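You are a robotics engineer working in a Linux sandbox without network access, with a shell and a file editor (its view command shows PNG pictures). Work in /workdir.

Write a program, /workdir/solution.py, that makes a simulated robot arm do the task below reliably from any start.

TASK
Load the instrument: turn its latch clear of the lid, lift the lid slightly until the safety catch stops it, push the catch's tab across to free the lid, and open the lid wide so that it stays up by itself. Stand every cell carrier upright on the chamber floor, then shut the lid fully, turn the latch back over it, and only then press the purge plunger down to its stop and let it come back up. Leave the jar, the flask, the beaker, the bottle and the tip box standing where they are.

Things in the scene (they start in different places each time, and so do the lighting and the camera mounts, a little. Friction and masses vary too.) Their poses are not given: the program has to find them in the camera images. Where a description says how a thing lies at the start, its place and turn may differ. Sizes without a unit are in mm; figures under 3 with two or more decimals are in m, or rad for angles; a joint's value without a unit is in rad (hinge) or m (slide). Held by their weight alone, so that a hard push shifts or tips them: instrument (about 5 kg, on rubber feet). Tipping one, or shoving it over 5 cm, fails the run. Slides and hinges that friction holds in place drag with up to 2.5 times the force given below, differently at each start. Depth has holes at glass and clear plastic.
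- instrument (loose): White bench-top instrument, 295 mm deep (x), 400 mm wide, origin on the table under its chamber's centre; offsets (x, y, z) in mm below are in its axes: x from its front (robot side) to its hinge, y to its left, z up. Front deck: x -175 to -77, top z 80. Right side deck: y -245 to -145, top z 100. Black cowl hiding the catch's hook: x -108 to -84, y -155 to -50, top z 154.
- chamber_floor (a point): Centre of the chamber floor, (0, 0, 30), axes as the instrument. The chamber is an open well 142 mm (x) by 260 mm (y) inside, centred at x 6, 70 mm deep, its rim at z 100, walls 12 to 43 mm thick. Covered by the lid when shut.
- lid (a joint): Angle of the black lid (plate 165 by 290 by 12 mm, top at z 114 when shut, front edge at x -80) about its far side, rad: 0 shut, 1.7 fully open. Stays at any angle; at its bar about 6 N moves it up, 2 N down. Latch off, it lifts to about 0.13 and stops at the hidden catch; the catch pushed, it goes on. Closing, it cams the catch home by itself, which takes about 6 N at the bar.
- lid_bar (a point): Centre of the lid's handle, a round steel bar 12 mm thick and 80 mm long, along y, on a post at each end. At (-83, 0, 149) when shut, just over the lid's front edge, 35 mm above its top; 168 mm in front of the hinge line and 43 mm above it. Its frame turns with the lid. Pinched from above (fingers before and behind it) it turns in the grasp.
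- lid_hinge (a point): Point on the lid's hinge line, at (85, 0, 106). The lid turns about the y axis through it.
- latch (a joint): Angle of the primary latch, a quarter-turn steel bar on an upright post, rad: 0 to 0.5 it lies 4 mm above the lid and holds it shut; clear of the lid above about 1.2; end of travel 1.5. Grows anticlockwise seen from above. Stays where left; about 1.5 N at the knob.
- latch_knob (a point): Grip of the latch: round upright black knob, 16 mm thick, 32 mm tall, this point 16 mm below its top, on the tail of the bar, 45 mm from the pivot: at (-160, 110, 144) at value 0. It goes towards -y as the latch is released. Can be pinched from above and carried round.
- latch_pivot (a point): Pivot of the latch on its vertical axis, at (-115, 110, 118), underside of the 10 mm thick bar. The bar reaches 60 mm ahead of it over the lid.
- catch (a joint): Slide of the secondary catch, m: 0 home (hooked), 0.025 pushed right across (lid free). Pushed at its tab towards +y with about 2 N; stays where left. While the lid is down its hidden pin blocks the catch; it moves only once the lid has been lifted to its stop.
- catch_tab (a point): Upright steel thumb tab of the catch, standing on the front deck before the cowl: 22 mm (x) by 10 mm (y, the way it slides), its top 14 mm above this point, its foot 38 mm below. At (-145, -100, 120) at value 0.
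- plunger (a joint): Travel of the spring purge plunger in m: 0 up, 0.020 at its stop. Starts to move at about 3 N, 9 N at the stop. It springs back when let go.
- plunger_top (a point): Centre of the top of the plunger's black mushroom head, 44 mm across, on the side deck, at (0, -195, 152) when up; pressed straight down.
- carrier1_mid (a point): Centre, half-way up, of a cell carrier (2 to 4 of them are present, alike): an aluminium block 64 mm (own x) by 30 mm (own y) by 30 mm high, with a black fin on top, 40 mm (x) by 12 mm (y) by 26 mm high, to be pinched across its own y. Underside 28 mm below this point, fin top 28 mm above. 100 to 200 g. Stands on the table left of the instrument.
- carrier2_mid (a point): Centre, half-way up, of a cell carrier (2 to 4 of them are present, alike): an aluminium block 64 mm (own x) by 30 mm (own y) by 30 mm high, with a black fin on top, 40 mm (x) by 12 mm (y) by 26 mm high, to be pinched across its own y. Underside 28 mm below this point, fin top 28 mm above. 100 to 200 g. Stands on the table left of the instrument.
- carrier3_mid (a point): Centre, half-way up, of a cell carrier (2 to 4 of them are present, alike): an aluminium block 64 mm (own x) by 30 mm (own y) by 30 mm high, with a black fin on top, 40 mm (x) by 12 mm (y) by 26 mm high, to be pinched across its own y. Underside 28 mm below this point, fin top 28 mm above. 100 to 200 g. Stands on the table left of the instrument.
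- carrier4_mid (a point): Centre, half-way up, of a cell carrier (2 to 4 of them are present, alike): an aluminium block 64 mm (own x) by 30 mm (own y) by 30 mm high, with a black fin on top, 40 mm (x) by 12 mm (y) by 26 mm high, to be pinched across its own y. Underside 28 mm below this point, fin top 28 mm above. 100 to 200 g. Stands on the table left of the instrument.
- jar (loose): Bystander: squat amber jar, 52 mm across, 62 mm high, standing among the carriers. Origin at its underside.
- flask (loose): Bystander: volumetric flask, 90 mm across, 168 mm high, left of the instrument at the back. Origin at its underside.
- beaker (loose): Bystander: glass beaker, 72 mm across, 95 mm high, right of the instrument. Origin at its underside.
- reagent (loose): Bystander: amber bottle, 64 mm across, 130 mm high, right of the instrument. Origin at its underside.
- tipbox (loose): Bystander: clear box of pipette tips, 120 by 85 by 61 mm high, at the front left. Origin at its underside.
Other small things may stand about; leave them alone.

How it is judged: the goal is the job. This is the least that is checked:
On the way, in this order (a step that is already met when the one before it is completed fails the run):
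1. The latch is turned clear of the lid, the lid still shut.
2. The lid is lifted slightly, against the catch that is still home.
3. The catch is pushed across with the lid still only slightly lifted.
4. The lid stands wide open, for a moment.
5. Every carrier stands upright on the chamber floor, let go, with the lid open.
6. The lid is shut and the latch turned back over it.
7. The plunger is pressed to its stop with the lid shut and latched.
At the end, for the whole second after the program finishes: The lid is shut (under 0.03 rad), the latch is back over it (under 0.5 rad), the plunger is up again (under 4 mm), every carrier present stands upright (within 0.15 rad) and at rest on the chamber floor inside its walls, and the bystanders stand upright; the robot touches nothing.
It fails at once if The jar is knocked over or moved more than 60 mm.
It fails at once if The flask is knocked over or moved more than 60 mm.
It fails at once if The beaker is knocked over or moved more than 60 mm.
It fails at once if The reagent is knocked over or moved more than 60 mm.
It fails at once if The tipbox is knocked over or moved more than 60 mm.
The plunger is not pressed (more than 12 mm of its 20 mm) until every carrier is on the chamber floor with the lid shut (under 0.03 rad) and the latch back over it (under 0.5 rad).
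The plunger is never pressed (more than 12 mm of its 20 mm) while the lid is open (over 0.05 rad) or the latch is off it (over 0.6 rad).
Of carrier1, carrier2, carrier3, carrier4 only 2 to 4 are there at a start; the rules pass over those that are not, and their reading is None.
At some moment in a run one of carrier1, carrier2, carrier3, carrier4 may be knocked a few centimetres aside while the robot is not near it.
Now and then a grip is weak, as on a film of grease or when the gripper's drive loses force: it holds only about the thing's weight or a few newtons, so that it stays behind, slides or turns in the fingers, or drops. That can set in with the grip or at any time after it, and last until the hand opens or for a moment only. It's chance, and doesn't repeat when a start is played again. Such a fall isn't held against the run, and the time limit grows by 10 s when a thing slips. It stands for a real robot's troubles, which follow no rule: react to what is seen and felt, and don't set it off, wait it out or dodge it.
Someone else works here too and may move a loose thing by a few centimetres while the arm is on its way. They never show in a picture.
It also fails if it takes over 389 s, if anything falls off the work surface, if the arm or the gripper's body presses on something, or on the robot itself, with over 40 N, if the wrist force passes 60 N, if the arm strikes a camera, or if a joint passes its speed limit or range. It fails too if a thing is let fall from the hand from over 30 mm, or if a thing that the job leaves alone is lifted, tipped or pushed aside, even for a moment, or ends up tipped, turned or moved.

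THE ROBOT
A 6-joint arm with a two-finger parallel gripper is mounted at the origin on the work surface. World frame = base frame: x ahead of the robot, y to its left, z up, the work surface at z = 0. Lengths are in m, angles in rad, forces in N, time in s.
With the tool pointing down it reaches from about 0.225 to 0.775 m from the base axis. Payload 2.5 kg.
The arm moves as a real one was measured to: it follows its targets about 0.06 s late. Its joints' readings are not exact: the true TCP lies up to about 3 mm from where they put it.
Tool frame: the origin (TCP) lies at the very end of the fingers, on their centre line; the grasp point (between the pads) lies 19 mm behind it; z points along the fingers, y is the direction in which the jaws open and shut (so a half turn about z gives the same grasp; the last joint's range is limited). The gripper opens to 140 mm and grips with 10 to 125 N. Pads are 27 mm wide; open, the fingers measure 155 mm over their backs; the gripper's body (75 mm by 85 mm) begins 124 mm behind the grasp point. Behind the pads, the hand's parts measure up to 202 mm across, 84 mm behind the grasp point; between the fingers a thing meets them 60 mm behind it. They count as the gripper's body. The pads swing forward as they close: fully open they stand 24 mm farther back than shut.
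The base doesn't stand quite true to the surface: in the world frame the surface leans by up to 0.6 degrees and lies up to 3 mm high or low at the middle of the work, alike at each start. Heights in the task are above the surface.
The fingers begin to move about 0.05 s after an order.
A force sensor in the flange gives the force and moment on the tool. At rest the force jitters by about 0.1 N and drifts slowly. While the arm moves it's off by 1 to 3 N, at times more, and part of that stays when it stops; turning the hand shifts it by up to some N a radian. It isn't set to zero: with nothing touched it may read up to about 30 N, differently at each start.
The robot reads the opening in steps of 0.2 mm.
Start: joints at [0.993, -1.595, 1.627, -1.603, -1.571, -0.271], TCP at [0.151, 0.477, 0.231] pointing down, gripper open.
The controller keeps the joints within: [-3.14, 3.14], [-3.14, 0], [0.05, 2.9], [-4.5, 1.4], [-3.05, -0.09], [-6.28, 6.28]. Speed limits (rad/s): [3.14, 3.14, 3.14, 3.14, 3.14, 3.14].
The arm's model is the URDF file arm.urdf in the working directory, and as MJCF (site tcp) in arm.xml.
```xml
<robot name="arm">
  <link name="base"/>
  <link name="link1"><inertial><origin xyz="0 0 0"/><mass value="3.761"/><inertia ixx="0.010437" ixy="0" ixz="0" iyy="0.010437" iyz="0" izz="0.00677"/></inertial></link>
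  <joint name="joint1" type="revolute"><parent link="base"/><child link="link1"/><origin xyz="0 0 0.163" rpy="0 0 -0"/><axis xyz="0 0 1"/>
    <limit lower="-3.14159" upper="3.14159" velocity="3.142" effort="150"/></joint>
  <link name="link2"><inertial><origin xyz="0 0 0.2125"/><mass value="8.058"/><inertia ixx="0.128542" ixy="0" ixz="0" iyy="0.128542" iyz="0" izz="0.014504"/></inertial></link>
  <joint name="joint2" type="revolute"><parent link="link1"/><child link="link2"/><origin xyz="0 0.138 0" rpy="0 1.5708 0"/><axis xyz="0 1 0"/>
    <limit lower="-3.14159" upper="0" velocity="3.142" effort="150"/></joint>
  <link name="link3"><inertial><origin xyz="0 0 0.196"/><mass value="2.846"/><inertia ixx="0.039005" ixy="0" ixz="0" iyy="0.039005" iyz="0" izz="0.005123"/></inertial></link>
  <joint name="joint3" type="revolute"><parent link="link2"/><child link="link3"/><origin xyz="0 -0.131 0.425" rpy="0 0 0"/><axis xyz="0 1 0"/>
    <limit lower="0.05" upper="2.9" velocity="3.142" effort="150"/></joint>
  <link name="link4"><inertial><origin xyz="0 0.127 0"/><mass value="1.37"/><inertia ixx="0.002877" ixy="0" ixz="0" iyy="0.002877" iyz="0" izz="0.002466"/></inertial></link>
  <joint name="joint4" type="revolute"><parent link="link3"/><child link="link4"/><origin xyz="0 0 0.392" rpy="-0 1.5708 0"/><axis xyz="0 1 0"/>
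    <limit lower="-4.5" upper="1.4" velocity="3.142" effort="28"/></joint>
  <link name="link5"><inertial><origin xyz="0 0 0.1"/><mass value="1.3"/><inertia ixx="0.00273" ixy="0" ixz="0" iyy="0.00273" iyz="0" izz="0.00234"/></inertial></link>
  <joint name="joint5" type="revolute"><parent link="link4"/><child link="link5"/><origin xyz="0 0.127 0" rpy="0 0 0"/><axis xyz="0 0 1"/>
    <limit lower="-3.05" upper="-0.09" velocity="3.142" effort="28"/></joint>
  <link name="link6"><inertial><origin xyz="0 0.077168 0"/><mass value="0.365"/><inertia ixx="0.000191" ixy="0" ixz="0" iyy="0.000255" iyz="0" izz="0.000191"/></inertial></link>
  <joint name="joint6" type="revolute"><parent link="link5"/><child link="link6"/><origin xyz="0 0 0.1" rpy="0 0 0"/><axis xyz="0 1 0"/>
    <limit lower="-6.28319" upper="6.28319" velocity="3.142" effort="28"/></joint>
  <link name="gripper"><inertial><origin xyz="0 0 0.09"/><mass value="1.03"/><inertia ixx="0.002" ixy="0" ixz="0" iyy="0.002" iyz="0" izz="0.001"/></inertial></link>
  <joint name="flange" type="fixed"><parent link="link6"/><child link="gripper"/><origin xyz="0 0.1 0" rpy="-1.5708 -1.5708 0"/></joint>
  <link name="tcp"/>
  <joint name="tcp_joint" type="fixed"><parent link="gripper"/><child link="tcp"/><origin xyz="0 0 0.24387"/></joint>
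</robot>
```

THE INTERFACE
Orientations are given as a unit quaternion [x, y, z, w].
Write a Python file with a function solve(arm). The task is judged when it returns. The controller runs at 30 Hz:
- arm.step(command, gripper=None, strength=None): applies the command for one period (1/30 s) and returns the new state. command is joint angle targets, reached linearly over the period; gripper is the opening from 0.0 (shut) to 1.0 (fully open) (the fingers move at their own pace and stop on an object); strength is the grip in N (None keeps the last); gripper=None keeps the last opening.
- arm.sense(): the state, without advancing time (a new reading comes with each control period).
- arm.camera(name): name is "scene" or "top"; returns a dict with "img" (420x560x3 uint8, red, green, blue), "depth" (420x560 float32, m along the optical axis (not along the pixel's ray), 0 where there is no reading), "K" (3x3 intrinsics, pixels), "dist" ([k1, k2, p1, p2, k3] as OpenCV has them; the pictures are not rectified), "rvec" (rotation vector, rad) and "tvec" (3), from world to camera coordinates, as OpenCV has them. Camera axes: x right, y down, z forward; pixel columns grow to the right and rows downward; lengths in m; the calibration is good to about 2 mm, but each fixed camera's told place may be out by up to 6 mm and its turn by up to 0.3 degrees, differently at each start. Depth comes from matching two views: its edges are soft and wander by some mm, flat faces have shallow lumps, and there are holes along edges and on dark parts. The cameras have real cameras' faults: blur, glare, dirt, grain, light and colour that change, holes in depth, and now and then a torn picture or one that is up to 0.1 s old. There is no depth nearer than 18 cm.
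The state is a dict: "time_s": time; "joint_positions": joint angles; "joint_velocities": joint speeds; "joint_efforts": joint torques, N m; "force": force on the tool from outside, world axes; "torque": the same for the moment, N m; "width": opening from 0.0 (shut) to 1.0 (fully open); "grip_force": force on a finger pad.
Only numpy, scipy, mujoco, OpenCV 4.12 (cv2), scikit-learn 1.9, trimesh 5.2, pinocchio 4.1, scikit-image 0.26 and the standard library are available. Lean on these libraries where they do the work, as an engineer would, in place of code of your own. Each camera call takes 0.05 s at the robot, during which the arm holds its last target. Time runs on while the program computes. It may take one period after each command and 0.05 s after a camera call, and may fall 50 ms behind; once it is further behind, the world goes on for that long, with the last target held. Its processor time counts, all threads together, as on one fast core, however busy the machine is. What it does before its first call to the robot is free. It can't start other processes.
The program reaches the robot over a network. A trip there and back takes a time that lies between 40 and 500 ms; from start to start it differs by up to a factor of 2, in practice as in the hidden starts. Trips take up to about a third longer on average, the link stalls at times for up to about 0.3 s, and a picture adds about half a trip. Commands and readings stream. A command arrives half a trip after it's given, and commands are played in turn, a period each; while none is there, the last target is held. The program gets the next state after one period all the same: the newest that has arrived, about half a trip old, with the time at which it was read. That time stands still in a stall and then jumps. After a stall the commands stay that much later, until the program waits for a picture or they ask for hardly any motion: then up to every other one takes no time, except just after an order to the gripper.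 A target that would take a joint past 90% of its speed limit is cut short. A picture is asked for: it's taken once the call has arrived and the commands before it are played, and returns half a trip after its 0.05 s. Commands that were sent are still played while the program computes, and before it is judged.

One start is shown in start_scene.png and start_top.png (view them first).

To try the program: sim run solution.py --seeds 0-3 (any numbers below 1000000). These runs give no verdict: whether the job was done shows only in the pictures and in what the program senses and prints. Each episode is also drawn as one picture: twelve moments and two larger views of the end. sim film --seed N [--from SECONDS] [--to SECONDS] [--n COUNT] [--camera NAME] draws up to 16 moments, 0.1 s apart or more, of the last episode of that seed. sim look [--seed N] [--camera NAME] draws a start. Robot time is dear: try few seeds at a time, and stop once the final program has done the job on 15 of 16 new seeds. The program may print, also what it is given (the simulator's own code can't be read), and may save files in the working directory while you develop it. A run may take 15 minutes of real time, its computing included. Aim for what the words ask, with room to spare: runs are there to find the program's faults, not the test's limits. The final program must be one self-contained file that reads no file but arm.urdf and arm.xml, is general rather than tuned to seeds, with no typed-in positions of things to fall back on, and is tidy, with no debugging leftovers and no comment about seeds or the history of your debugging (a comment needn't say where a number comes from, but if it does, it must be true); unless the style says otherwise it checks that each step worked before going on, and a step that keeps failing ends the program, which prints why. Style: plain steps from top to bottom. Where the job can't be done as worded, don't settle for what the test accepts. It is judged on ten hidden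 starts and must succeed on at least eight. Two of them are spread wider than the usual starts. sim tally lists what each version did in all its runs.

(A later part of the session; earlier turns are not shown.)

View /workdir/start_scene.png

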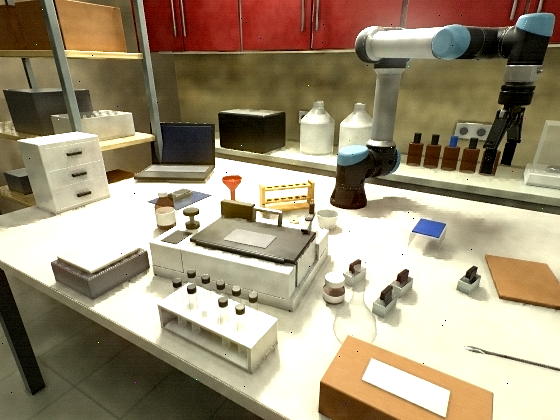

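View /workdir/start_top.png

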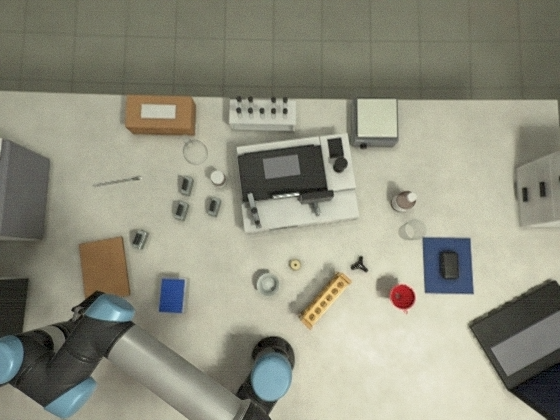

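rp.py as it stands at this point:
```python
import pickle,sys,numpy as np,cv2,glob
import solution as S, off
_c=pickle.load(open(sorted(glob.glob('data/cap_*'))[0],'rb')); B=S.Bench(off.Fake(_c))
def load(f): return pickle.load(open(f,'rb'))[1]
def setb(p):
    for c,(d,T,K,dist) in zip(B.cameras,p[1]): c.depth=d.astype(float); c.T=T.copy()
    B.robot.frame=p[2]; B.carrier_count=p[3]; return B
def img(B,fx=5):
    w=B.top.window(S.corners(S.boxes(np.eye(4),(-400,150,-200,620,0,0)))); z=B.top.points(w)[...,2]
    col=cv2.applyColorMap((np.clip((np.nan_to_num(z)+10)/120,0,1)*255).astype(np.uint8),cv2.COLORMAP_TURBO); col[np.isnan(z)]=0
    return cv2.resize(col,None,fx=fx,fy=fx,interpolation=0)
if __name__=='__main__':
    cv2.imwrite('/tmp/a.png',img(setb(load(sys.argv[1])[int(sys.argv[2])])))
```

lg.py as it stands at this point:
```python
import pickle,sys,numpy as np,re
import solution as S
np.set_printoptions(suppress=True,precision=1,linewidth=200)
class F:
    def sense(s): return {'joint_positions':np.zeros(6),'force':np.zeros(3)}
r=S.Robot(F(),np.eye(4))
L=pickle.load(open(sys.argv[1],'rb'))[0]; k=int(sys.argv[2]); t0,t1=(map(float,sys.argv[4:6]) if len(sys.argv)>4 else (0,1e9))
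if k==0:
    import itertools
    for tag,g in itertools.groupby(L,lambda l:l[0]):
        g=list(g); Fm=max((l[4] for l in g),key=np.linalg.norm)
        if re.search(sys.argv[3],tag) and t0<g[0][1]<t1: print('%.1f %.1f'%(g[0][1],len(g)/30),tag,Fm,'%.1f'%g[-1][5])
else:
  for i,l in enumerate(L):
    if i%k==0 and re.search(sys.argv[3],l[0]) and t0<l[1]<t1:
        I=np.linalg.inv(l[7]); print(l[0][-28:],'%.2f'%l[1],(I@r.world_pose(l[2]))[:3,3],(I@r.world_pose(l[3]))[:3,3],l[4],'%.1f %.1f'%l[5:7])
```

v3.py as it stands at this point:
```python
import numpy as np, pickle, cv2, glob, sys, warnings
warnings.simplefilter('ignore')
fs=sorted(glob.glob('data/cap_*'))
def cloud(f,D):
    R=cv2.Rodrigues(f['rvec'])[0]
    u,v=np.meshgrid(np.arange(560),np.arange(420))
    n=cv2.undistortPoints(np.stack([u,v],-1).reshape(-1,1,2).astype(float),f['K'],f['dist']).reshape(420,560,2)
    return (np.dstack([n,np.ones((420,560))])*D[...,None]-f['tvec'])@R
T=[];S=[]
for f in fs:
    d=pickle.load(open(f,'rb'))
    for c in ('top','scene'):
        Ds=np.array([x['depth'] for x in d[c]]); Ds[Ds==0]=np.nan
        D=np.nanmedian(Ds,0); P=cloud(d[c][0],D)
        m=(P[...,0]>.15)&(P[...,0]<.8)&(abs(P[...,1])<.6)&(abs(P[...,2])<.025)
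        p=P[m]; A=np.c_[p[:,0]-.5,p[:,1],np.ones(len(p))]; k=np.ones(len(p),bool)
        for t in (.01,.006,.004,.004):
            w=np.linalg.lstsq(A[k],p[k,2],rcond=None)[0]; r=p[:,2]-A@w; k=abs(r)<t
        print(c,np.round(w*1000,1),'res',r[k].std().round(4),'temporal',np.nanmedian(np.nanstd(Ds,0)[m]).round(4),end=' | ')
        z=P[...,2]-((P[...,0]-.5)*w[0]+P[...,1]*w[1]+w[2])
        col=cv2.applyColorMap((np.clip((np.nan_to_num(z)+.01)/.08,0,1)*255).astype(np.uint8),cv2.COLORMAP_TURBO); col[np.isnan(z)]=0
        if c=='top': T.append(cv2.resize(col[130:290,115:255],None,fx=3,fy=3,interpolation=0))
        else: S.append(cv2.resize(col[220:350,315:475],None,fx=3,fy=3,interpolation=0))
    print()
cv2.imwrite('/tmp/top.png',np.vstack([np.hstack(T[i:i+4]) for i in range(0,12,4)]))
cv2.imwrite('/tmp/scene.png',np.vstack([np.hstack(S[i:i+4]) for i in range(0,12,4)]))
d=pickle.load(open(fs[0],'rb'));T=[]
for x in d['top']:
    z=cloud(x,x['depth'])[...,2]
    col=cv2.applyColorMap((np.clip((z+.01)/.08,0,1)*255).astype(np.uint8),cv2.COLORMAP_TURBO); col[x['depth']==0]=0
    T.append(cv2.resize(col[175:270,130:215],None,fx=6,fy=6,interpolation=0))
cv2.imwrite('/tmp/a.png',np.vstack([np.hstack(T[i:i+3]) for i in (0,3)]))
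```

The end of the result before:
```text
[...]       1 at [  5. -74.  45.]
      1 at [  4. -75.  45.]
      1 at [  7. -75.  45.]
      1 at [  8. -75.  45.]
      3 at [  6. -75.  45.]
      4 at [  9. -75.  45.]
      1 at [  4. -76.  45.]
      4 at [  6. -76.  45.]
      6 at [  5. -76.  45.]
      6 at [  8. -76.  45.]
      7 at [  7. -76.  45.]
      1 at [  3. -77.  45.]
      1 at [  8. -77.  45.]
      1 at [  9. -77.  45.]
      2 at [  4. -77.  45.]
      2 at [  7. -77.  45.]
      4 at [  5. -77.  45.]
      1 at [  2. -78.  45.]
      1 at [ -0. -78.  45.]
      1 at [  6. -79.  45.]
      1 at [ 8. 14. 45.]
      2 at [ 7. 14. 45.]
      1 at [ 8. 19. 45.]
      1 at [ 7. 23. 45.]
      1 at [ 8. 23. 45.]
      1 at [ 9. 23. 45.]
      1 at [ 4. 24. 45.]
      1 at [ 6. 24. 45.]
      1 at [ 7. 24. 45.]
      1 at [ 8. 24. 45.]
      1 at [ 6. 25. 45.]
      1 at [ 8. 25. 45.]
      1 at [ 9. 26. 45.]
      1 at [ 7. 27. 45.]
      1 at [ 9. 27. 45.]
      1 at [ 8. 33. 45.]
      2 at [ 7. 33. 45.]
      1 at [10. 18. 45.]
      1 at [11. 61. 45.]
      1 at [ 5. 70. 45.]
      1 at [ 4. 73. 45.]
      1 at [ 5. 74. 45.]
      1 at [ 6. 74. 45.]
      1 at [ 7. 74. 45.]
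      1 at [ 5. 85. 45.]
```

```bash
cd /workdir; sim run dbg.py --seeds 112,110 > g.txt; cut -c1-300 g.txt
```

```text
seed 112: ran (222.56 s, 4.38 s of it while the program computed)
  peaks (forces smoothed over 0.04 s; joint_speed as a share of its limit): {'wrist_N': 30.39, 'joint_speed': 0.53}; upsets: ['carrier1 knocked at 55.4 s']
  printed:
    start: lid -0.000, latch 0.07, catch -1 mm, plunger 1 mm; carrier upright at [-145.  265.   15.]; carrier upright at [ 11. 292.  15.]; carrier upright at [-293.  321.   15.]; carrier upright at [-57. 339.  15.]
      z corrected by -4.1 mm
      x corrected by -2.9 mm
      y corrected by -0.6 mm
     28.1 s  find the instrument by touch: lid -0.001, latch 0.03, catch -1 mm, plunger 1 mm
     40.1 s  release the latch: lid -0.001, latch 1.47, catch 0 mm, plunger 1 mm
     53.9 s  lift the lid to its stop: lid 0.131, latch 1.45, catch -1 mm, plunger 1 mm
     65.8 s  push the catch across: lid 0.127, latch 1.43, catch 26 mm, plunger 1 mm
     84.0 s  open the lid: lid 1.673, latch 1.46, catch 23 mm, plunger 1 mm; carrier upright at [-145.  265.   15.]; carrier upright at [-292.  321.   15.]; carrier upright at [-56. 339.  15.]; carrier upright at [ 14. 239.  15.]
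    103.7 s  load the carriers: lid 1.673, latch 1.47, catch 25 mm, plunger 1 mm; carrier upright at [  3. -75.  45.]; carrier upright at [-144.  266.   15.]; carrier upright at [-56. 340.  15.]; carrier upright at [-291.  322.   15.]
      setback: the grip was lost
    115.5 s  load the carriers: lid 1.673, latch 1.42, catch 26 mm, plunger 1 mm; carrier upright at [-145.  265.   15.]; carrier upright at [-292.  321.   15.]; carrier upright at [  4. -76.  45.]; carrier upright at [-56. 339.  15.]
    135.5 s  load the carriers: lid 1.672, latch 1.44, catch 23 mm, plunger 0 mm; carrier upright at [  5. -25.  45.]; carrier upright at [-293.  321.   15.]; carrier upright at [  4. -75.  45.]; carrier upright at [-56. 340.  15.]
    154.8 s  load the carriers: lid 1.672, latch 1.48, catch 25 mm, plunger 2 mm; carrier upright at [  6. -24.  45.]; carrier upright at [-292.  320.   15.]; carrier upright at [ 7. 27. 45.]; carrier upright at [  4. -75.  45.]
    175.0 s  load the carriers: lid 1.671, latch 1.45, catch 25 mm, plunger 1 mm; carrier upright at [  6. -25.  45.]; carrier upright at [  4. -76.  45.]; carrier upright at [ 6. 74. 45.]; carrier upright at [ 7. 25. 45.]
    195.1 s  shut the lid: lid -0.002, latch 1.47, catch 0 mm, plunger 2 mm
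    206.9 s  latch the lid: lid -0.000, latch 0.05, catch 2 mm, plunger 1 mm
      the plunger stopped after 20.7 mm
    219.7 s  purge: lid -0.001, latch 0.06, catch 2 mm, plunger 2 mm
    done
    logs/239159306.pkl
seed 110: ran (283.86 s, 7.5 s of it while the program computed)
  peaks (forces smoothed over 0.04 s; joint_speed as a share of its limit): {'wrist_N': 32.46, 'joint_speed': 0.63}; upsets: ['carrier3 knocked at 50.4 s']
  printed:
    start: lid 0.003, latch 0.07, catch -0 mm, plunger 3 mm; carrier upright at [ 43. 477.  15.]; carrier upright at [-183.  433.   15.]; carrier upright at [-59. 475.  15.]; carrier upright at [-70. 561.  15.]
      z corrected by 5.8 mm
      x corrected by 2.2 mm
      setback: the instrument was moved
     25.5 s  find the instrument by touch: lid 0.006, latch 0.05, catch 0 mm, plunger 5 mm; carrier upright at [-183.  433.   15.]; carrier upright at [ 43. 477.  15.]; carrier upright at [-69. 561.  15.]; carrier upright at [-58. 475.  15.]
      setback: the instrument was moved
      the instrument has moved by [-6.  0.] mm
     34.0 s  find the instrument by touch: lid 0.001, latch 0.08, catch -1 mm, plunger 1 mm; carrier upright at [-177.  434.   15.]; carrier upright at [ 50. 476.  15.]; carrier upright at [-51. 475.  15.]; carrier upright at [-62. 561.  15.]
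      z corrected by -0.1 mm
      x corrected by 2.0 mm
      y corrected by 0.4 mm
     62.1 s  find the instrument by touch: lid 0.003, latch 0.07, catch -1 mm, plunger 5 mm
     74.9 s  release the latch: lid 0.001, latch 1.50, catch -1 mm, plunger 5 mm
     89.2 s  lift the lid to its stop: lid 0.133, latch 1.50, catch -1 mm, plunger 5 mm
    103.6 s  push the catch across: lid 0.133, latch 1.50, catch 25 mm, plunger 5 mm
    123.0 s  open the lid: lid 1.633, latch 1.50, catch 25 mm, plunger 5 mm; carrier upright at [-170.  483.   15.]; carrier upright at [ 50. 477.  15.]; carrier upright at [-61. 561.  15.]; carrier upright at [-51. 475.  15.]
      setback: the grip was lost
    135.2 s  load the carriers: lid 1.634, latch 1.41, catch 25 mm, plunger 5 mm; carrier upright at [-170.  483.   15.]; carrier upright at [ 50. 477.  15.]; carrier upright at [-62. 561.  15.]; carrier upright at [-52. 477.  15.]
    160.3 s  load the carriers: lid 1.633, latch 1.49, catch 25 mm, plunger 5 mm; carrier upright at [-170.  484.   15.]; carrier upright at [  6. -76.  45.]; carrier upright at [-53. 477.  15.]; carrier upright at [-63. 561.  15.]
    184.1 s  load the carriers: lid 1.634, latch 1.43, catch 25 mm, plunger 6 mm; carrier upright at [  7. -77.  45.]; carrier upright at [  8. -25.  45.]; carrier upright at [-169.  484.   15.]; carrier upright at [-63. 561.  15.]
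    207.8 s  load the carriers: lid 1.633, latch 1.42, catch 25 mm, plunger 5 mm; carrier upright at [ 6. 24. 45.]; carrier upright at [  8. -77.  45.]; carrier upright at [  7. -27.  45.]; carrier upright at [-63. 561.  15.]
    230.3 s  load the carriers: lid 1.631, latch 1.41, catch 25 mm, plunger 5 mm; carrier upright at [ 5. 25. 45.]; carrier upright at [12. 73. 45.]; carrier upright at [  6. -76.  45.]; carrier upright at [  7. -27.  45.]
    253.1 s  shut the lid: lid 0.001, latch 1.50, catch -1 mm, plunger 5 mm
    265.9 s  latch the lid: lid 0.004, latch 0.06, catch -1 mm, plunger 5 mm
      the plunger stopped after 20.7 mm
    280.7 s  purge: lid 0.004, latch 0.06, catch -0 mm, plunger 5 mm
    done
    logs/239277049.pkl
seed 110 drawn, picture: /workdir/pics/film_63_110.png
seed 112 drawn, picture: /workdir/pics/film_63_112.png
2 run
```

```bash
cd /workdir; cat > t9.py <<'E'
import rp,sys,glob,numpy as np, solution as S
np.set_printoptions(suppress=True,precision=1,linewidth=200)
for f in sys.argv[1:]:
    try: P=rp.load(f)
    except Exception as e: continue
    out=[]
    for p in P:
        B=rp.setb(p); B.felt={'frame'}
        lid=S.find_joint(B.cameras,S.lid_shape,S.LID_OPEN,S.body_shape(),fine=1)
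        if lid<1.3: continue
        B.measure()
        out.append([round(float(c.off),1) for c in B.carriers if c.ground]+[('n',len(B.carriers),B.carrier_count)]*(len(B.carriers)!=B.carrier_count))
    print(f,out)
E
python t9.py $(ls -t logs/*.pkl | head -26) 2>&1 | cut -c1-260
```

```bash
cd /workdir; python lg.py logs/239277049.pkl 0 . 0 64; cat > t10.py <<'E'
import rp,sys,numpy as np, solution as S
np.set_printoptions(suppress=True,precision=1,linewidth=200)
P=rp.load(sys.argv[1]); T0=[c[1] for c in P[0][1]]
for p in P:
    B=rp.setb(p)
    lid=S.find_joint(B.cameras,S.lid_shape,S.LID_OPEN,S.body_shape(),fine=1)
    o=[]
    for c,T in zip(B.cameras,T0):
        s=S.find_instrument(c,lid); s0=T@np.linalg.inv(c.T)@s
        o.append((s[:2,3],s0[:2,3],round(np.degrees(np.arctan2(s0[1,0],s0[0,0])),2)))
    print('%.0f %.2f'%(p[0],lid),*o)
E
python t10.py logs/239277049.pkl
```

```text
logs/239277049.pkl [[], [], [3.3], [3.2, 3.5], [3.0, 3.0, 3.4], [3.1, 3.4, 4.0, 4.2]]
logs/239159306.pkl [[], [3.2], [3.0], [2.7, 3.2], [2.8, 3.5, 3.7], [2.6, 2.9, 3.1, 3.3]]
Traceback (most recent call last):
  File "/workdir/t9.py", line 12, in <module>
    out.append([round(float(c.off),1) for c in B.carriers if c.ground]+[('n',len(B.carriers),B.carrier_count)]*(len(B.carriers)!=B.carrier_count))
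                                                                       ~~~~~~~~~~~~~~~~~~~~~~~~~~~~~~~~~~~~~~~^^~~~~~~~~~~~~~~~~~~~~~~~~~~~~~~~~~
TypeError: can't multiply sequence by non-int of type 'numpy.bool'
```

```text
3.7 0.0 touch_up_frame/reach/set_gap [ 0.1 -0.  -0.1] 140.0
3.7 2.3 touch_up_frame/reach/travel/move [-7.9 -3.5  1.4] 0.0
6.4 0.0 touch_up_frame/reach/tare/settle [-7.7 -1.1  0.2] 0.0
6.5 0.2 touch_up_frame/reach/tare [-7.7 -1.1  0.4] 0.0
6.7 1.6 touch_up_frame/reach/move [ 0.1 -1.2  0.1] 0.0
8.3 0.3 touch_up_frame/tare/settle [-0.4 -0.6 -1.1] 0.0
8.5 0.2 touch_up_frame/tare [-0.5  0.  -0.6] 0.0
8.7 2.0 touch_up_frame/feel/creep [-3.9  2.3 11.2] 0.0
10.7 0.0 touch_up_frame/relax [-5.6  3.7 16. ] 0.0
10.7 0.0 touch_up_frame/leave/open_to/set_gap [-6.   4.1 17.3] 0.0
10.7 0.0 touch_up_frame/leave/open_to [-7.   4.5 19. ] 0.0
10.8 1.2 touch_up_frame/leave/move [-8.8  5.8 23.3] 0.0
12.0 0.0 touch_up_frame/reach/set_gap [-0.3 -0.5 -0.7] 0.0
12.1 2.3 touch_up_frame/reach/travel/move [ 0.6  0.  -2.7] 50.0
14.8 0.0 touch_up_frame/reach/tare/settle [0.5 0.6 0.1] 50.0
14.8 0.2 touch_up_frame/reach/tare [0.2 0.9 0.2] 50.0
15.0 0.9 touch_up_frame/reach/move [ 0.4 -0.5  1.1] 50.0
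15.9 0.3 touch_up_frame/tare/settle [-0.4 -0.9 -0.9] 50.0
16.2 0.2 touch_up_frame/tare [ 0.6 -0.3  0. ] 50.0
16.4 0.8 touch_up_frame/centre/pinch [21.8 -1.8 -9.6] 11.1
17.2 0.9 touch_up_frame/centre [14.1 -0.3 -3.5] 11.1
18.0 0.0 touch_up_frame/leave/open_to/set_gap [-0.5 -0.1 -0.2] 11.1
18.1 0.3 touch_up_frame/leave/open_to [-0.5 -0.1 -0.4] 31.5
18.4 0.5 touch_up_frame/leave/move [ 0.  -1.5 -1.8] 31.9
19.0 0.0 touch_up_frame/reach/set_gap [-1.5 -0.4 -0.6] 31.9
19.0 2.3 touch_up_frame/reach/travel/move [-0.3 -0.4 -2.7] 135.0
21.7 0.0 back_out/settle [-0.7 -0.2  0. ] 135.0
21.7 0.0 back_out/open_to/set_gap [-0.6 -0.2 -0.2] 135.0
21.7 0.0 back_out/open_to [-0.5 -0.1 -0. ] 135.0
21.8 0.7 back_out/move [ 0.7 -0.5 -1.4] 135.0
22.5 2.5 look/park/travel/move [-0.3  3.8 -1. ] 135.0
25.0 0.4 look/park/tare/settle [-1.6  1.3  0. ] 135.0
25.3 0.2 look/park/tare [ 0.1  0.2 -0.6] 135.0
27.6 0.0 touch_up_frame/reach/set_gap [-0.4 -0.   0.2] 135.0
27.6 2.3 touch_up_frame/reach/travel/move [0.9 0.5 3.4] 0.0
30.5 0.0 back_out/settle [-0.3  0.4  0.7] 0.0
30.5 0.0 back_out/open_to/set_gap [-0.2  0.5  0.4] 0.0
30.5 0.0 back_out/open_to [-0.2  0.5  0.6] 0.0
30.6 0.7 back_out/move [-0.5  0.9 -1.2] 0.0
31.3 2.2 look/park/travel/move [ 0.   0.6 -4.6] 0.0
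33.5 0.4 look/park/tare/settle [-0.7  1.6  0.8] 0.0
33.8 0.2 look/park/tare [-0.6 -0.4 -0. ] 0.0
36.1 0.0 touch_up_frame/reach/set_gap [ 0.1 -0.1 -0.1] 0.0
36.2 2.3 touch_up_frame/reach/travel/move [-2.2  3.9 -0.9] 0.0
38.8 0.0 touch_up_frame/reach/tare/settle [-0.6  0.6  0.7] 0.0
38.8 0.2 touch_up_frame/reach/tare [-0.5  0.5  0.9] 0.0
39.0 1.6 touch_up_frame/reach/move [ 1.6 -0.8  0.3] 0.0
40.6 0.3 touch_up_frame/tare/settle [ 0.5 -0.6 -1.3] 0.0
40.9 0.2 touch_up_frame/tare [ 0.4 -0.2 -0.3] 0.0
41.1 3.4 touch_up_frame/feel/creep [-6.   3.8 15.5] 0.0
44.5 0.0 touch_up_frame/relax [-6.9  4.2 17.9] 0.0
44.5 0.0 touch_up_frame/leave/open_to/set_gap [-7.4  4.9 19.5] 0.0
44.5 0.0 touch_up_frame/leave/open_to [-8.1  5.  20.5] 0.0
44.6 1.2 touch_up_frame/leave/move [-9.4  6.1 24.4] 0.0
45.8 0.0 touch_up_frame/reach/set_gap [ 0.2  0.  -1.2] 0.0
45.8 2.3 touch_up_frame/reach/travel/move [ 0.9  0.4 -2.9] 50.0
48.4 0.0 touch_up_frame/reach/tare/settle [-0.5  0.1 -0.1] 50.0
48.5 0.2 touch_up_frame/reach/tare [-0.4  0.6 -0.3] 50.0
48.6 0.9 touch_up_frame/reach/move [ 0.5 -0.  -1.1] 50.0
49.5 0.3 touch_up_frame/tare/settle [-0.  -0.4 -0.8] 50.0
49.8 0.2 touch_up_frame/tare [ 0.3 -0.2 -0.4] 50.0
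50.0 0.8 touch_up_frame/centre/pinch [23.1 -1.2 -4.2] 11.1
50.8 0.9 touch_up_frame/centre [14.  -0.3 -4.7] 11.1
51.7 0.0 touch_up_frame/leave/open_to/set_gap [-0.2 -0.3 -0. ] 11.1
51.7 0.4 touch_up_frame/leave/open_to [-0.1 -0.5 -0.2] 31.9
52.1 0.5 touch_up_frame/leave/move [ 0.1 -0.1 -1.9] 31.9
52.6 0.0 touch_up_frame/reach/set_gap [0.2 0.1 0.4] 31.9
52.6 2.3 touch_up_frame/reach/travel/move [ 0.3 -0.3 -2.9] 135.0
55.3 0.0 touch_up_frame/reach/tare/settle [ 0.4 -0.5  0.1] 135.0
55.3 0.2 touch_up_frame/reach/tare [ 0.2 -0.8  0.1] 135.0
55.5 0.9 touch_up_frame/reach/move [-0.2  1.  -0.7] 135.0
56.4 0.3 touch_up_frame/tare/settle [ 0.2  0.7 -1.1] 135.0
56.7 0.2 touch_up_frame/tare [-0.5 -0.  -0.1] 135.0
56.9 0.7 touch_up_frame/centre/pinch [-1.9  2.5  3.8] 104.5
57.6 0.5 touch_up_frame/centre [-1.1  2.2  3.5] 104.5
58.1 0.0 touch_up_frame/leave/open_to/set_gap [-0.2 -0.2  1.1] 104.5
58.1 0.3 touch_up_frame/leave/open_to [-0.1 -0.  -1.2] 124.5
58.5 0.5 touch_up_frame/leave/move [ 0.7  0.9 -1.7] 125.0
59.0 2.6 look/park/travel/move [ 0.4 -0.3 -3.6] 125.0
61.6 0.3 look/park/tare/settle [ 0.1  2.1 -1.2] 125.0
61.9 0.2 look/park/tare [ 0.7 -0.4 -0.3] 125.0
63.8 0.0 turn_latch/reach/set_gap [ 0.2 -0.   0.2] 125.0
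63.8 2.0 turn_latch/reach/travel/move [-1.8  4.8  0.8] 38.0
3 0.00 (array([0., 0.]), array([0., 0.]), np.float64(0.0)) (array([-0., -0.]), array([-0., -0.]), np.float64(0.0))
25 0.01 (array([-5.4,  0.3]), array([-5.4,  0.3]), np.float64(0.2)) (array([-5.9,  0.4]), array([-5.9,  0.4]), np.float64(0.23))
34 0.00 (array([ 0., -0.]), array([-5.7,  0.1]), np.float64(0.2)) (array([-0.1,  0.2]), array([-5.8,  0.3]), np.float64(0.31))
62 0.00 (array([-3.3,  0.9]), array([-9.1,  0.9]), np.float64(0.26)) (array([-3.9,  0.6]), array([-9.6,  0.7]), np.float64(0.38))
75 0.00 (array([-3.7,  0.5]), array([-9.4,  0.6]), np.float64(0.42)) (array([-3.8,  0.6]), array([-9.6,  0.6]), np.float64(0.43))
89 0.13 (array([-3.5,  0.4]), array([-9.3,  0.5]), np.float64(0.33)) (array([-4.2,  0.5]), array([-9.9,  0.6]), np.float64(0.54))
104 0.13 (array([-3.4,  1.2]), array([-9.1,  1.3]), np.float64(0.32)) (array([-4. ,  1.5]), array([-9.7,  1.6]), np.float64(0.39))
123 1.63 (array([-1.3,  0.5]), array([-7. ,  0.5]), np.float64(0.08)) (array([-2.4,  0.9]), array([-8.2,  1. ]), np.float64(0.15))
135 1.63 (array([-1.3,  0.4]), array([-7.1,  0.4]), np.float64(-0.09)) (array([-2.6,  1.1]), array([-8.3,  1.2]), np.float64(0.25))
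160 1.63 (array([-1.3,  0.6]), array([-7. ,  0.7]), np.float64(0.1)) (array([-2.3,  0.9]), array([-8.1,  0.9]), np.float64(0.2))
184 1.63 (array([-1.3,  0.8]), array([-7.1,  0.9]), np.float64(-0.04)) (array([-2.6,  1. ]), array([-8.3,  1. ]), np.float64(0.16))
208 1.63 (array([-1.3,  0.6]), array([-7. ,  0.7]), np.float64(0.03)) (array([-2.3,  0.6]), array([-8. ,  0.7]), np.float64(0.22))
230 1.63 (array([-1.3,  0.8]), array([-7. ,  0.9]), np.float64(0.07)) (array([-2.2,  0.8]), array([-7.9,  0.9]), np.float64(0.04))
253 0.00 (array([-3.3,  1.3]), array([-9. ,  1.4]), np.float64(0.23)) (array([-3.8,  1.2]), array([-9.5,  1.3]), np.float64(0.33))
266 0.00 (array([-4. ,  1.6]), array([-9.8,  1.6]), np.float64(0.46)) (array([-3.9,  1.4]), array([-9.6,  1.5]), np.float64(0.34))
281 0.00 (array([-3.8,  1.1]), array([-9.6,  1.1]), np.float64(0.36)) (array([-3.9,  1.2]), array([-9.7,  1.3]), np.float64(0.23))
```

```bash
cd /workdir; cat > mont.py <<'E'
import cv2,numpy as np,re,subprocess
seeds=[s for s in range(100,116) if s!=112]
def tile(im,s): 
    cv2.putText(im,str(s),(8,im.shape[0]-12),0,0.8,(0,0,255),2); return im
def grid(t,n):
    t=t+[np.zeros_like(t[0])]*(-len(t)%n); return np.vstack([np.hstack(t[i:i+n]) for i in range(0,len(t),n)])
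T=[];Sx=[]
for s in seeds:
    im=cv2.imread(f'pics/film_{53 if s<108 else 61}_{s}.png')
    T.append(tile(im[735:1015,40:500].copy(),s)); Sx.append(tile(im[800:1080,680:1140].copy(),s))
cv2.imwrite('/tmp/top.png',grid(T,4)); cv2.imwrite('/tmp/side.png',grid(Sx,4))
txt=open('f1.txt').read()+open('f2.txt').read()
C=[]
for s in seeds:
    if s==110: continue
    blk=re.search(rf'seed {s}: ran.*?\n    done',txt,re.S).group(0)
    t=float(re.findall(r'([\d.]+) s  load the carriers',blk)[-1]); n=re.search('start:.*',blk).group(0).count('carrier')
    o=subprocess.run(f'sim film --seed {s} --from {t} --to {t+0.2} --n 1 --camera top',shell=True,capture_output=True,text=True).stdout
    im=cv2.imread(o.split()[-1]); h,w=im.shape[:2]
    im=cv2.resize(im[int(.15*h):int(.7*h),int(.1*w):int(.75*w)],(460,292),interpolation=cv2.INTER_CUBIC)
    C.append(tile(im,f'{s} n={n}'))
print(h,w); cv2.imwrite('/tmp/ch.png',grid(C,4))
E
python mont.py; grep -hE 'setback|upsets|plunger stopped' f1.txt f2.txt | sed 's/.*upsets/upsets/' | cut -c1-150; md5sum solution.py
```

View /tmp/top.png

View /tmp/side.png

View /tmp/ch.png

```text
450 1200
upsets: ['carrier3 knocked at 8.4 s']
      the plunger stopped after 20.7 mm
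upsets: ['carrier1 knocked at 31.4 s']
      the plunger stopped after 20.9 mm
upsets: ['carrier3 knocked at 11.2 s', 'carrier1 was moved 26 mm at 128.8 s']
      setback: the grip was lost
      setback: the grip was lost
      the plunger stopped after 19.6 mm
upsets: ['carrier3 knocked at 24.1 s', 'carrier1 was moved 18 mm at 135.9 s']
      setback: something was moved while the arm was on its way
      the plunger stopped after 20.5 mm
upsets: ['carrier2 knocked at 30.0 s']
      the plunger stopped after 20.7 mm
upsets: ['carrier2 knocked at 30.1 s', 'carrier1 was moved 29 mm at 33.4 s']
      setback: the grip was lost
      the plunger stopped after 20.1 mm
upsets: ['carrier3 knocked at 46.5 s']
      the plunger stopped after 20.4 mm
upsets: ['carrier2 knocked at 52.9 s']
      the plunger stopped after 21.2 mm
upsets: ['carrier2 knocked at 55.6 s', 'carrier1 was moved 27 mm at 92.4 s']
      the plunger stopped after 20.3 mm
      the plunger stopped after 20.5 mm
upsets: ['carrier3 knocked at 50.4 s']
      setback: the instrument was moved
      setback: the instrument was moved
      setback: the instrument was moved
      setback: the grip was lost
      the plunger stopped after 20.8 mm
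upsets: ['carrier1 knocked at 13.2 s']
      the plunger stopped after 20.8 mm
upsets: ['carrier1 knocked at 55.4 s']
      the plunger stopped after 20.6 mm
upsets: ['carrier1 knocked at 9.2 s']
      the plunger stopped after 20.3 mm
upsets: ['carrier1 knocked at 35.3 s']
      the plunger stopped after 21.6 mm
93bf188f63f8130f32d183d60db4f484  solution.py
```

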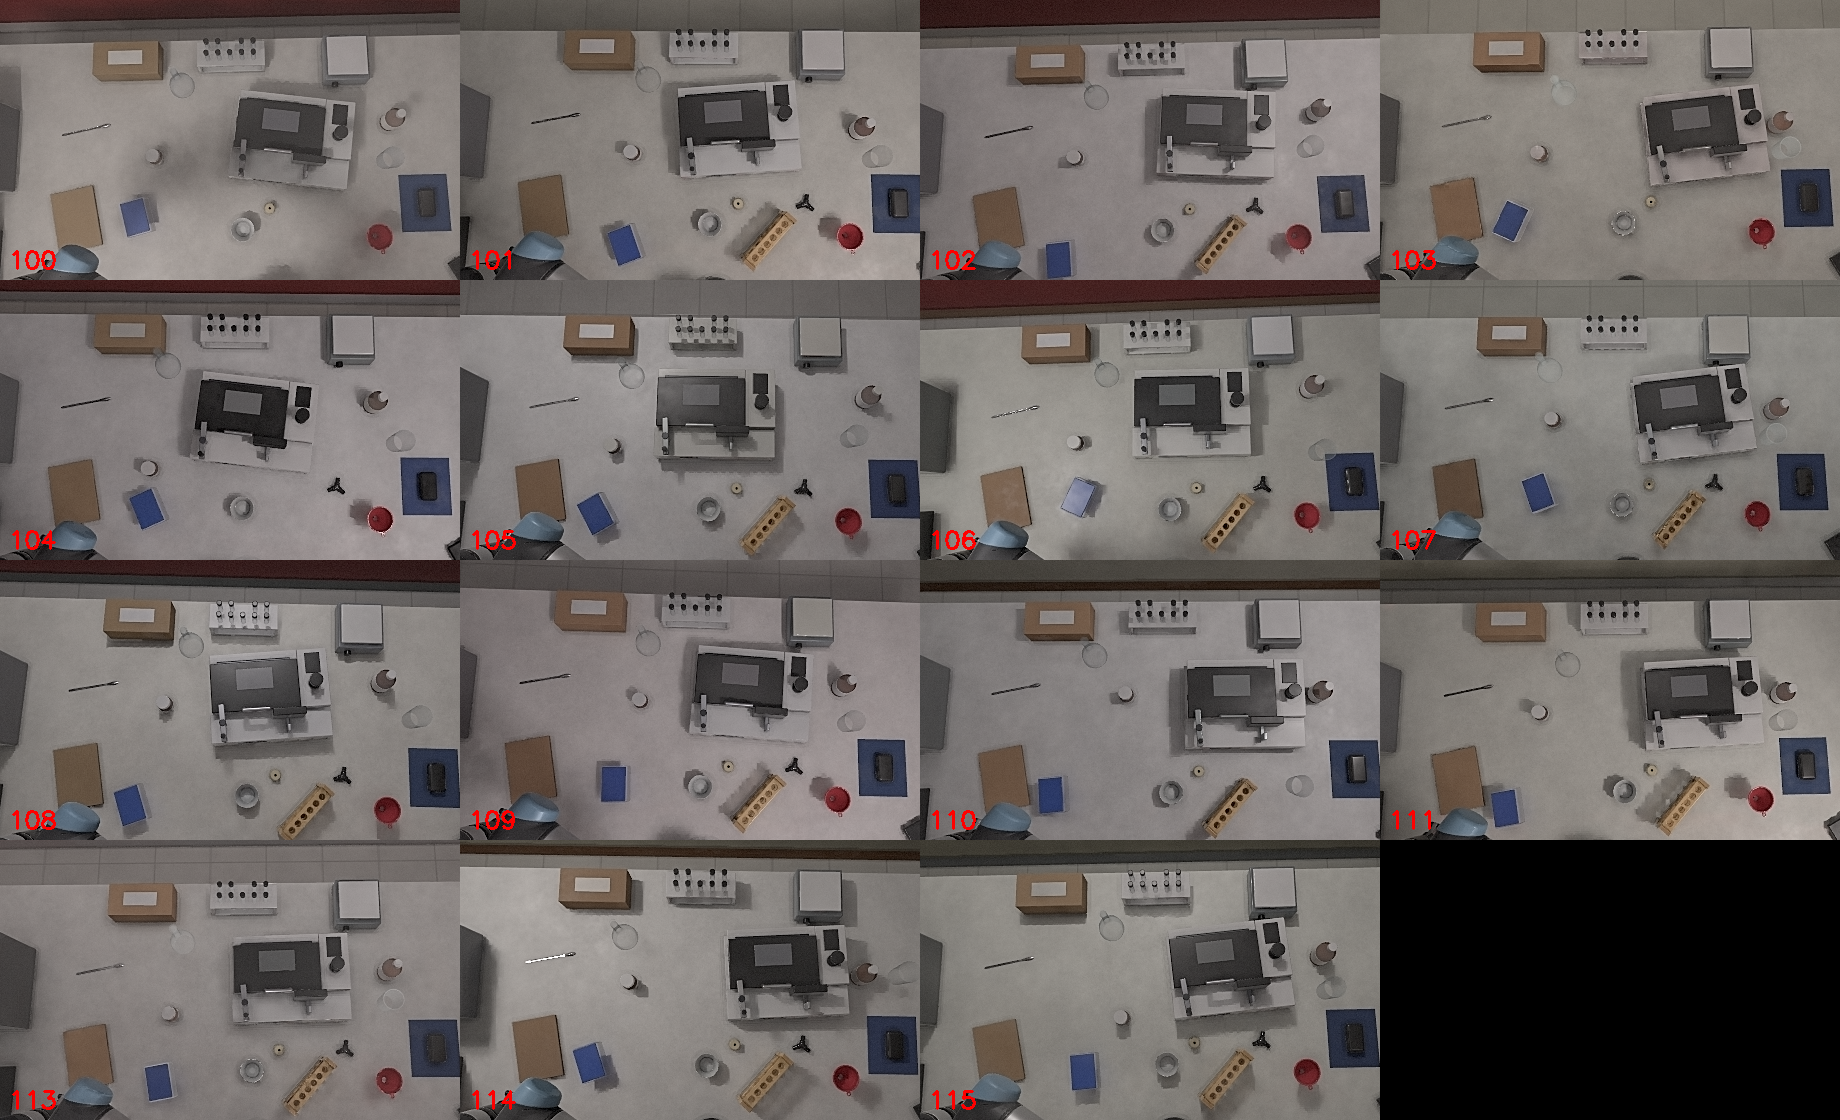

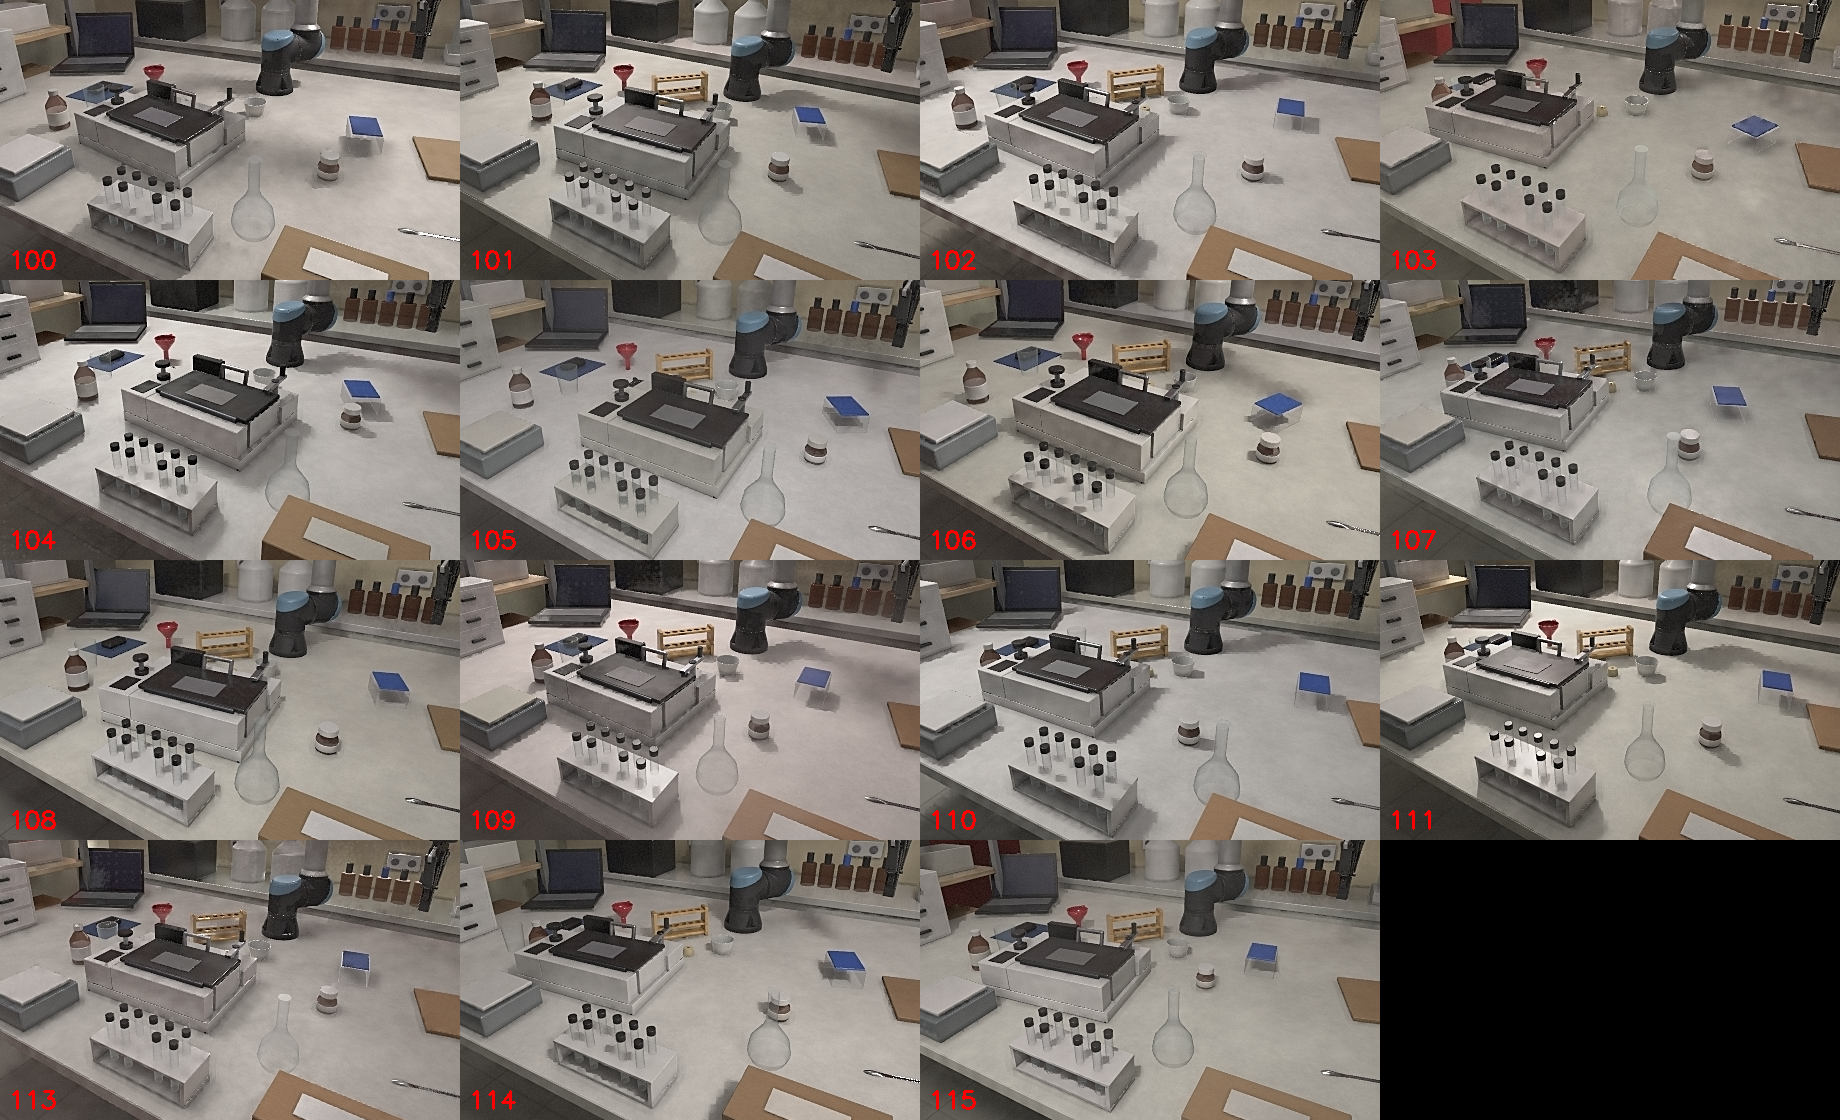

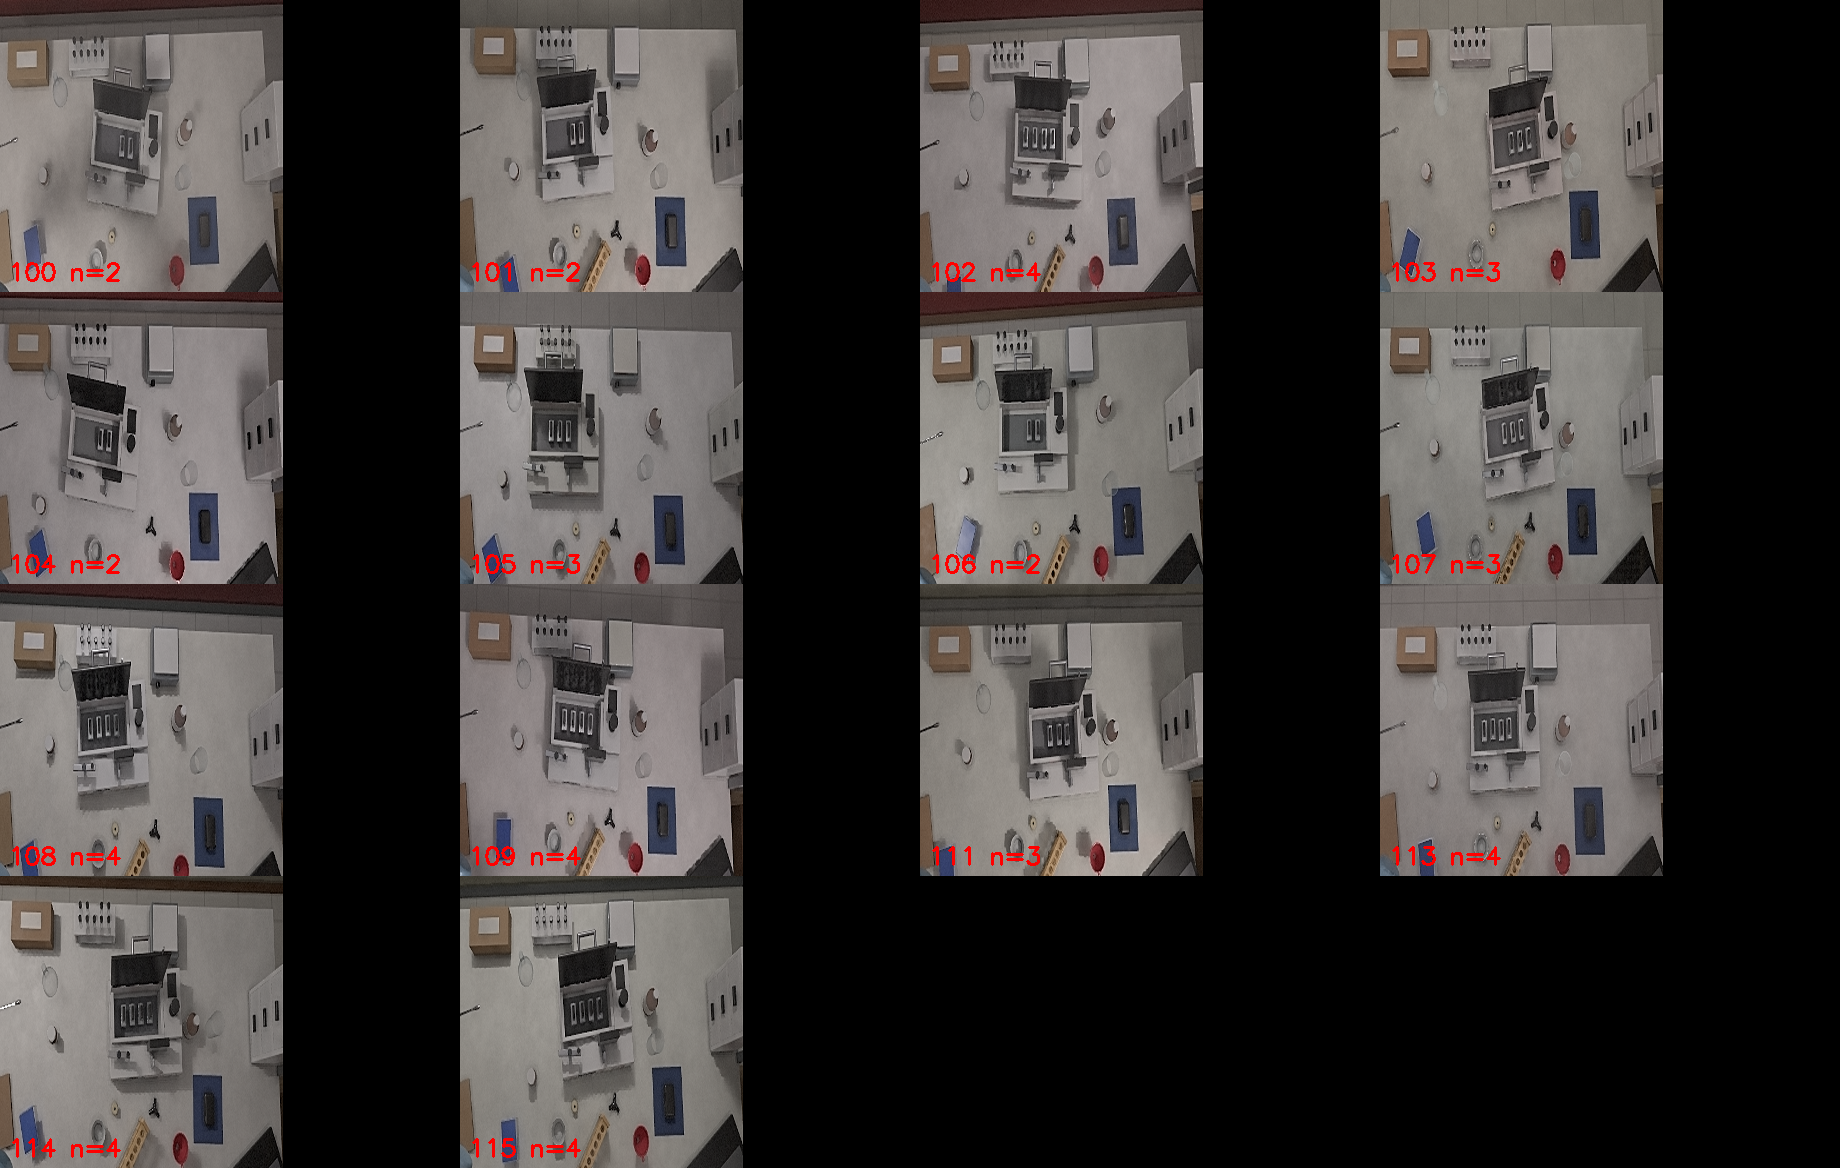

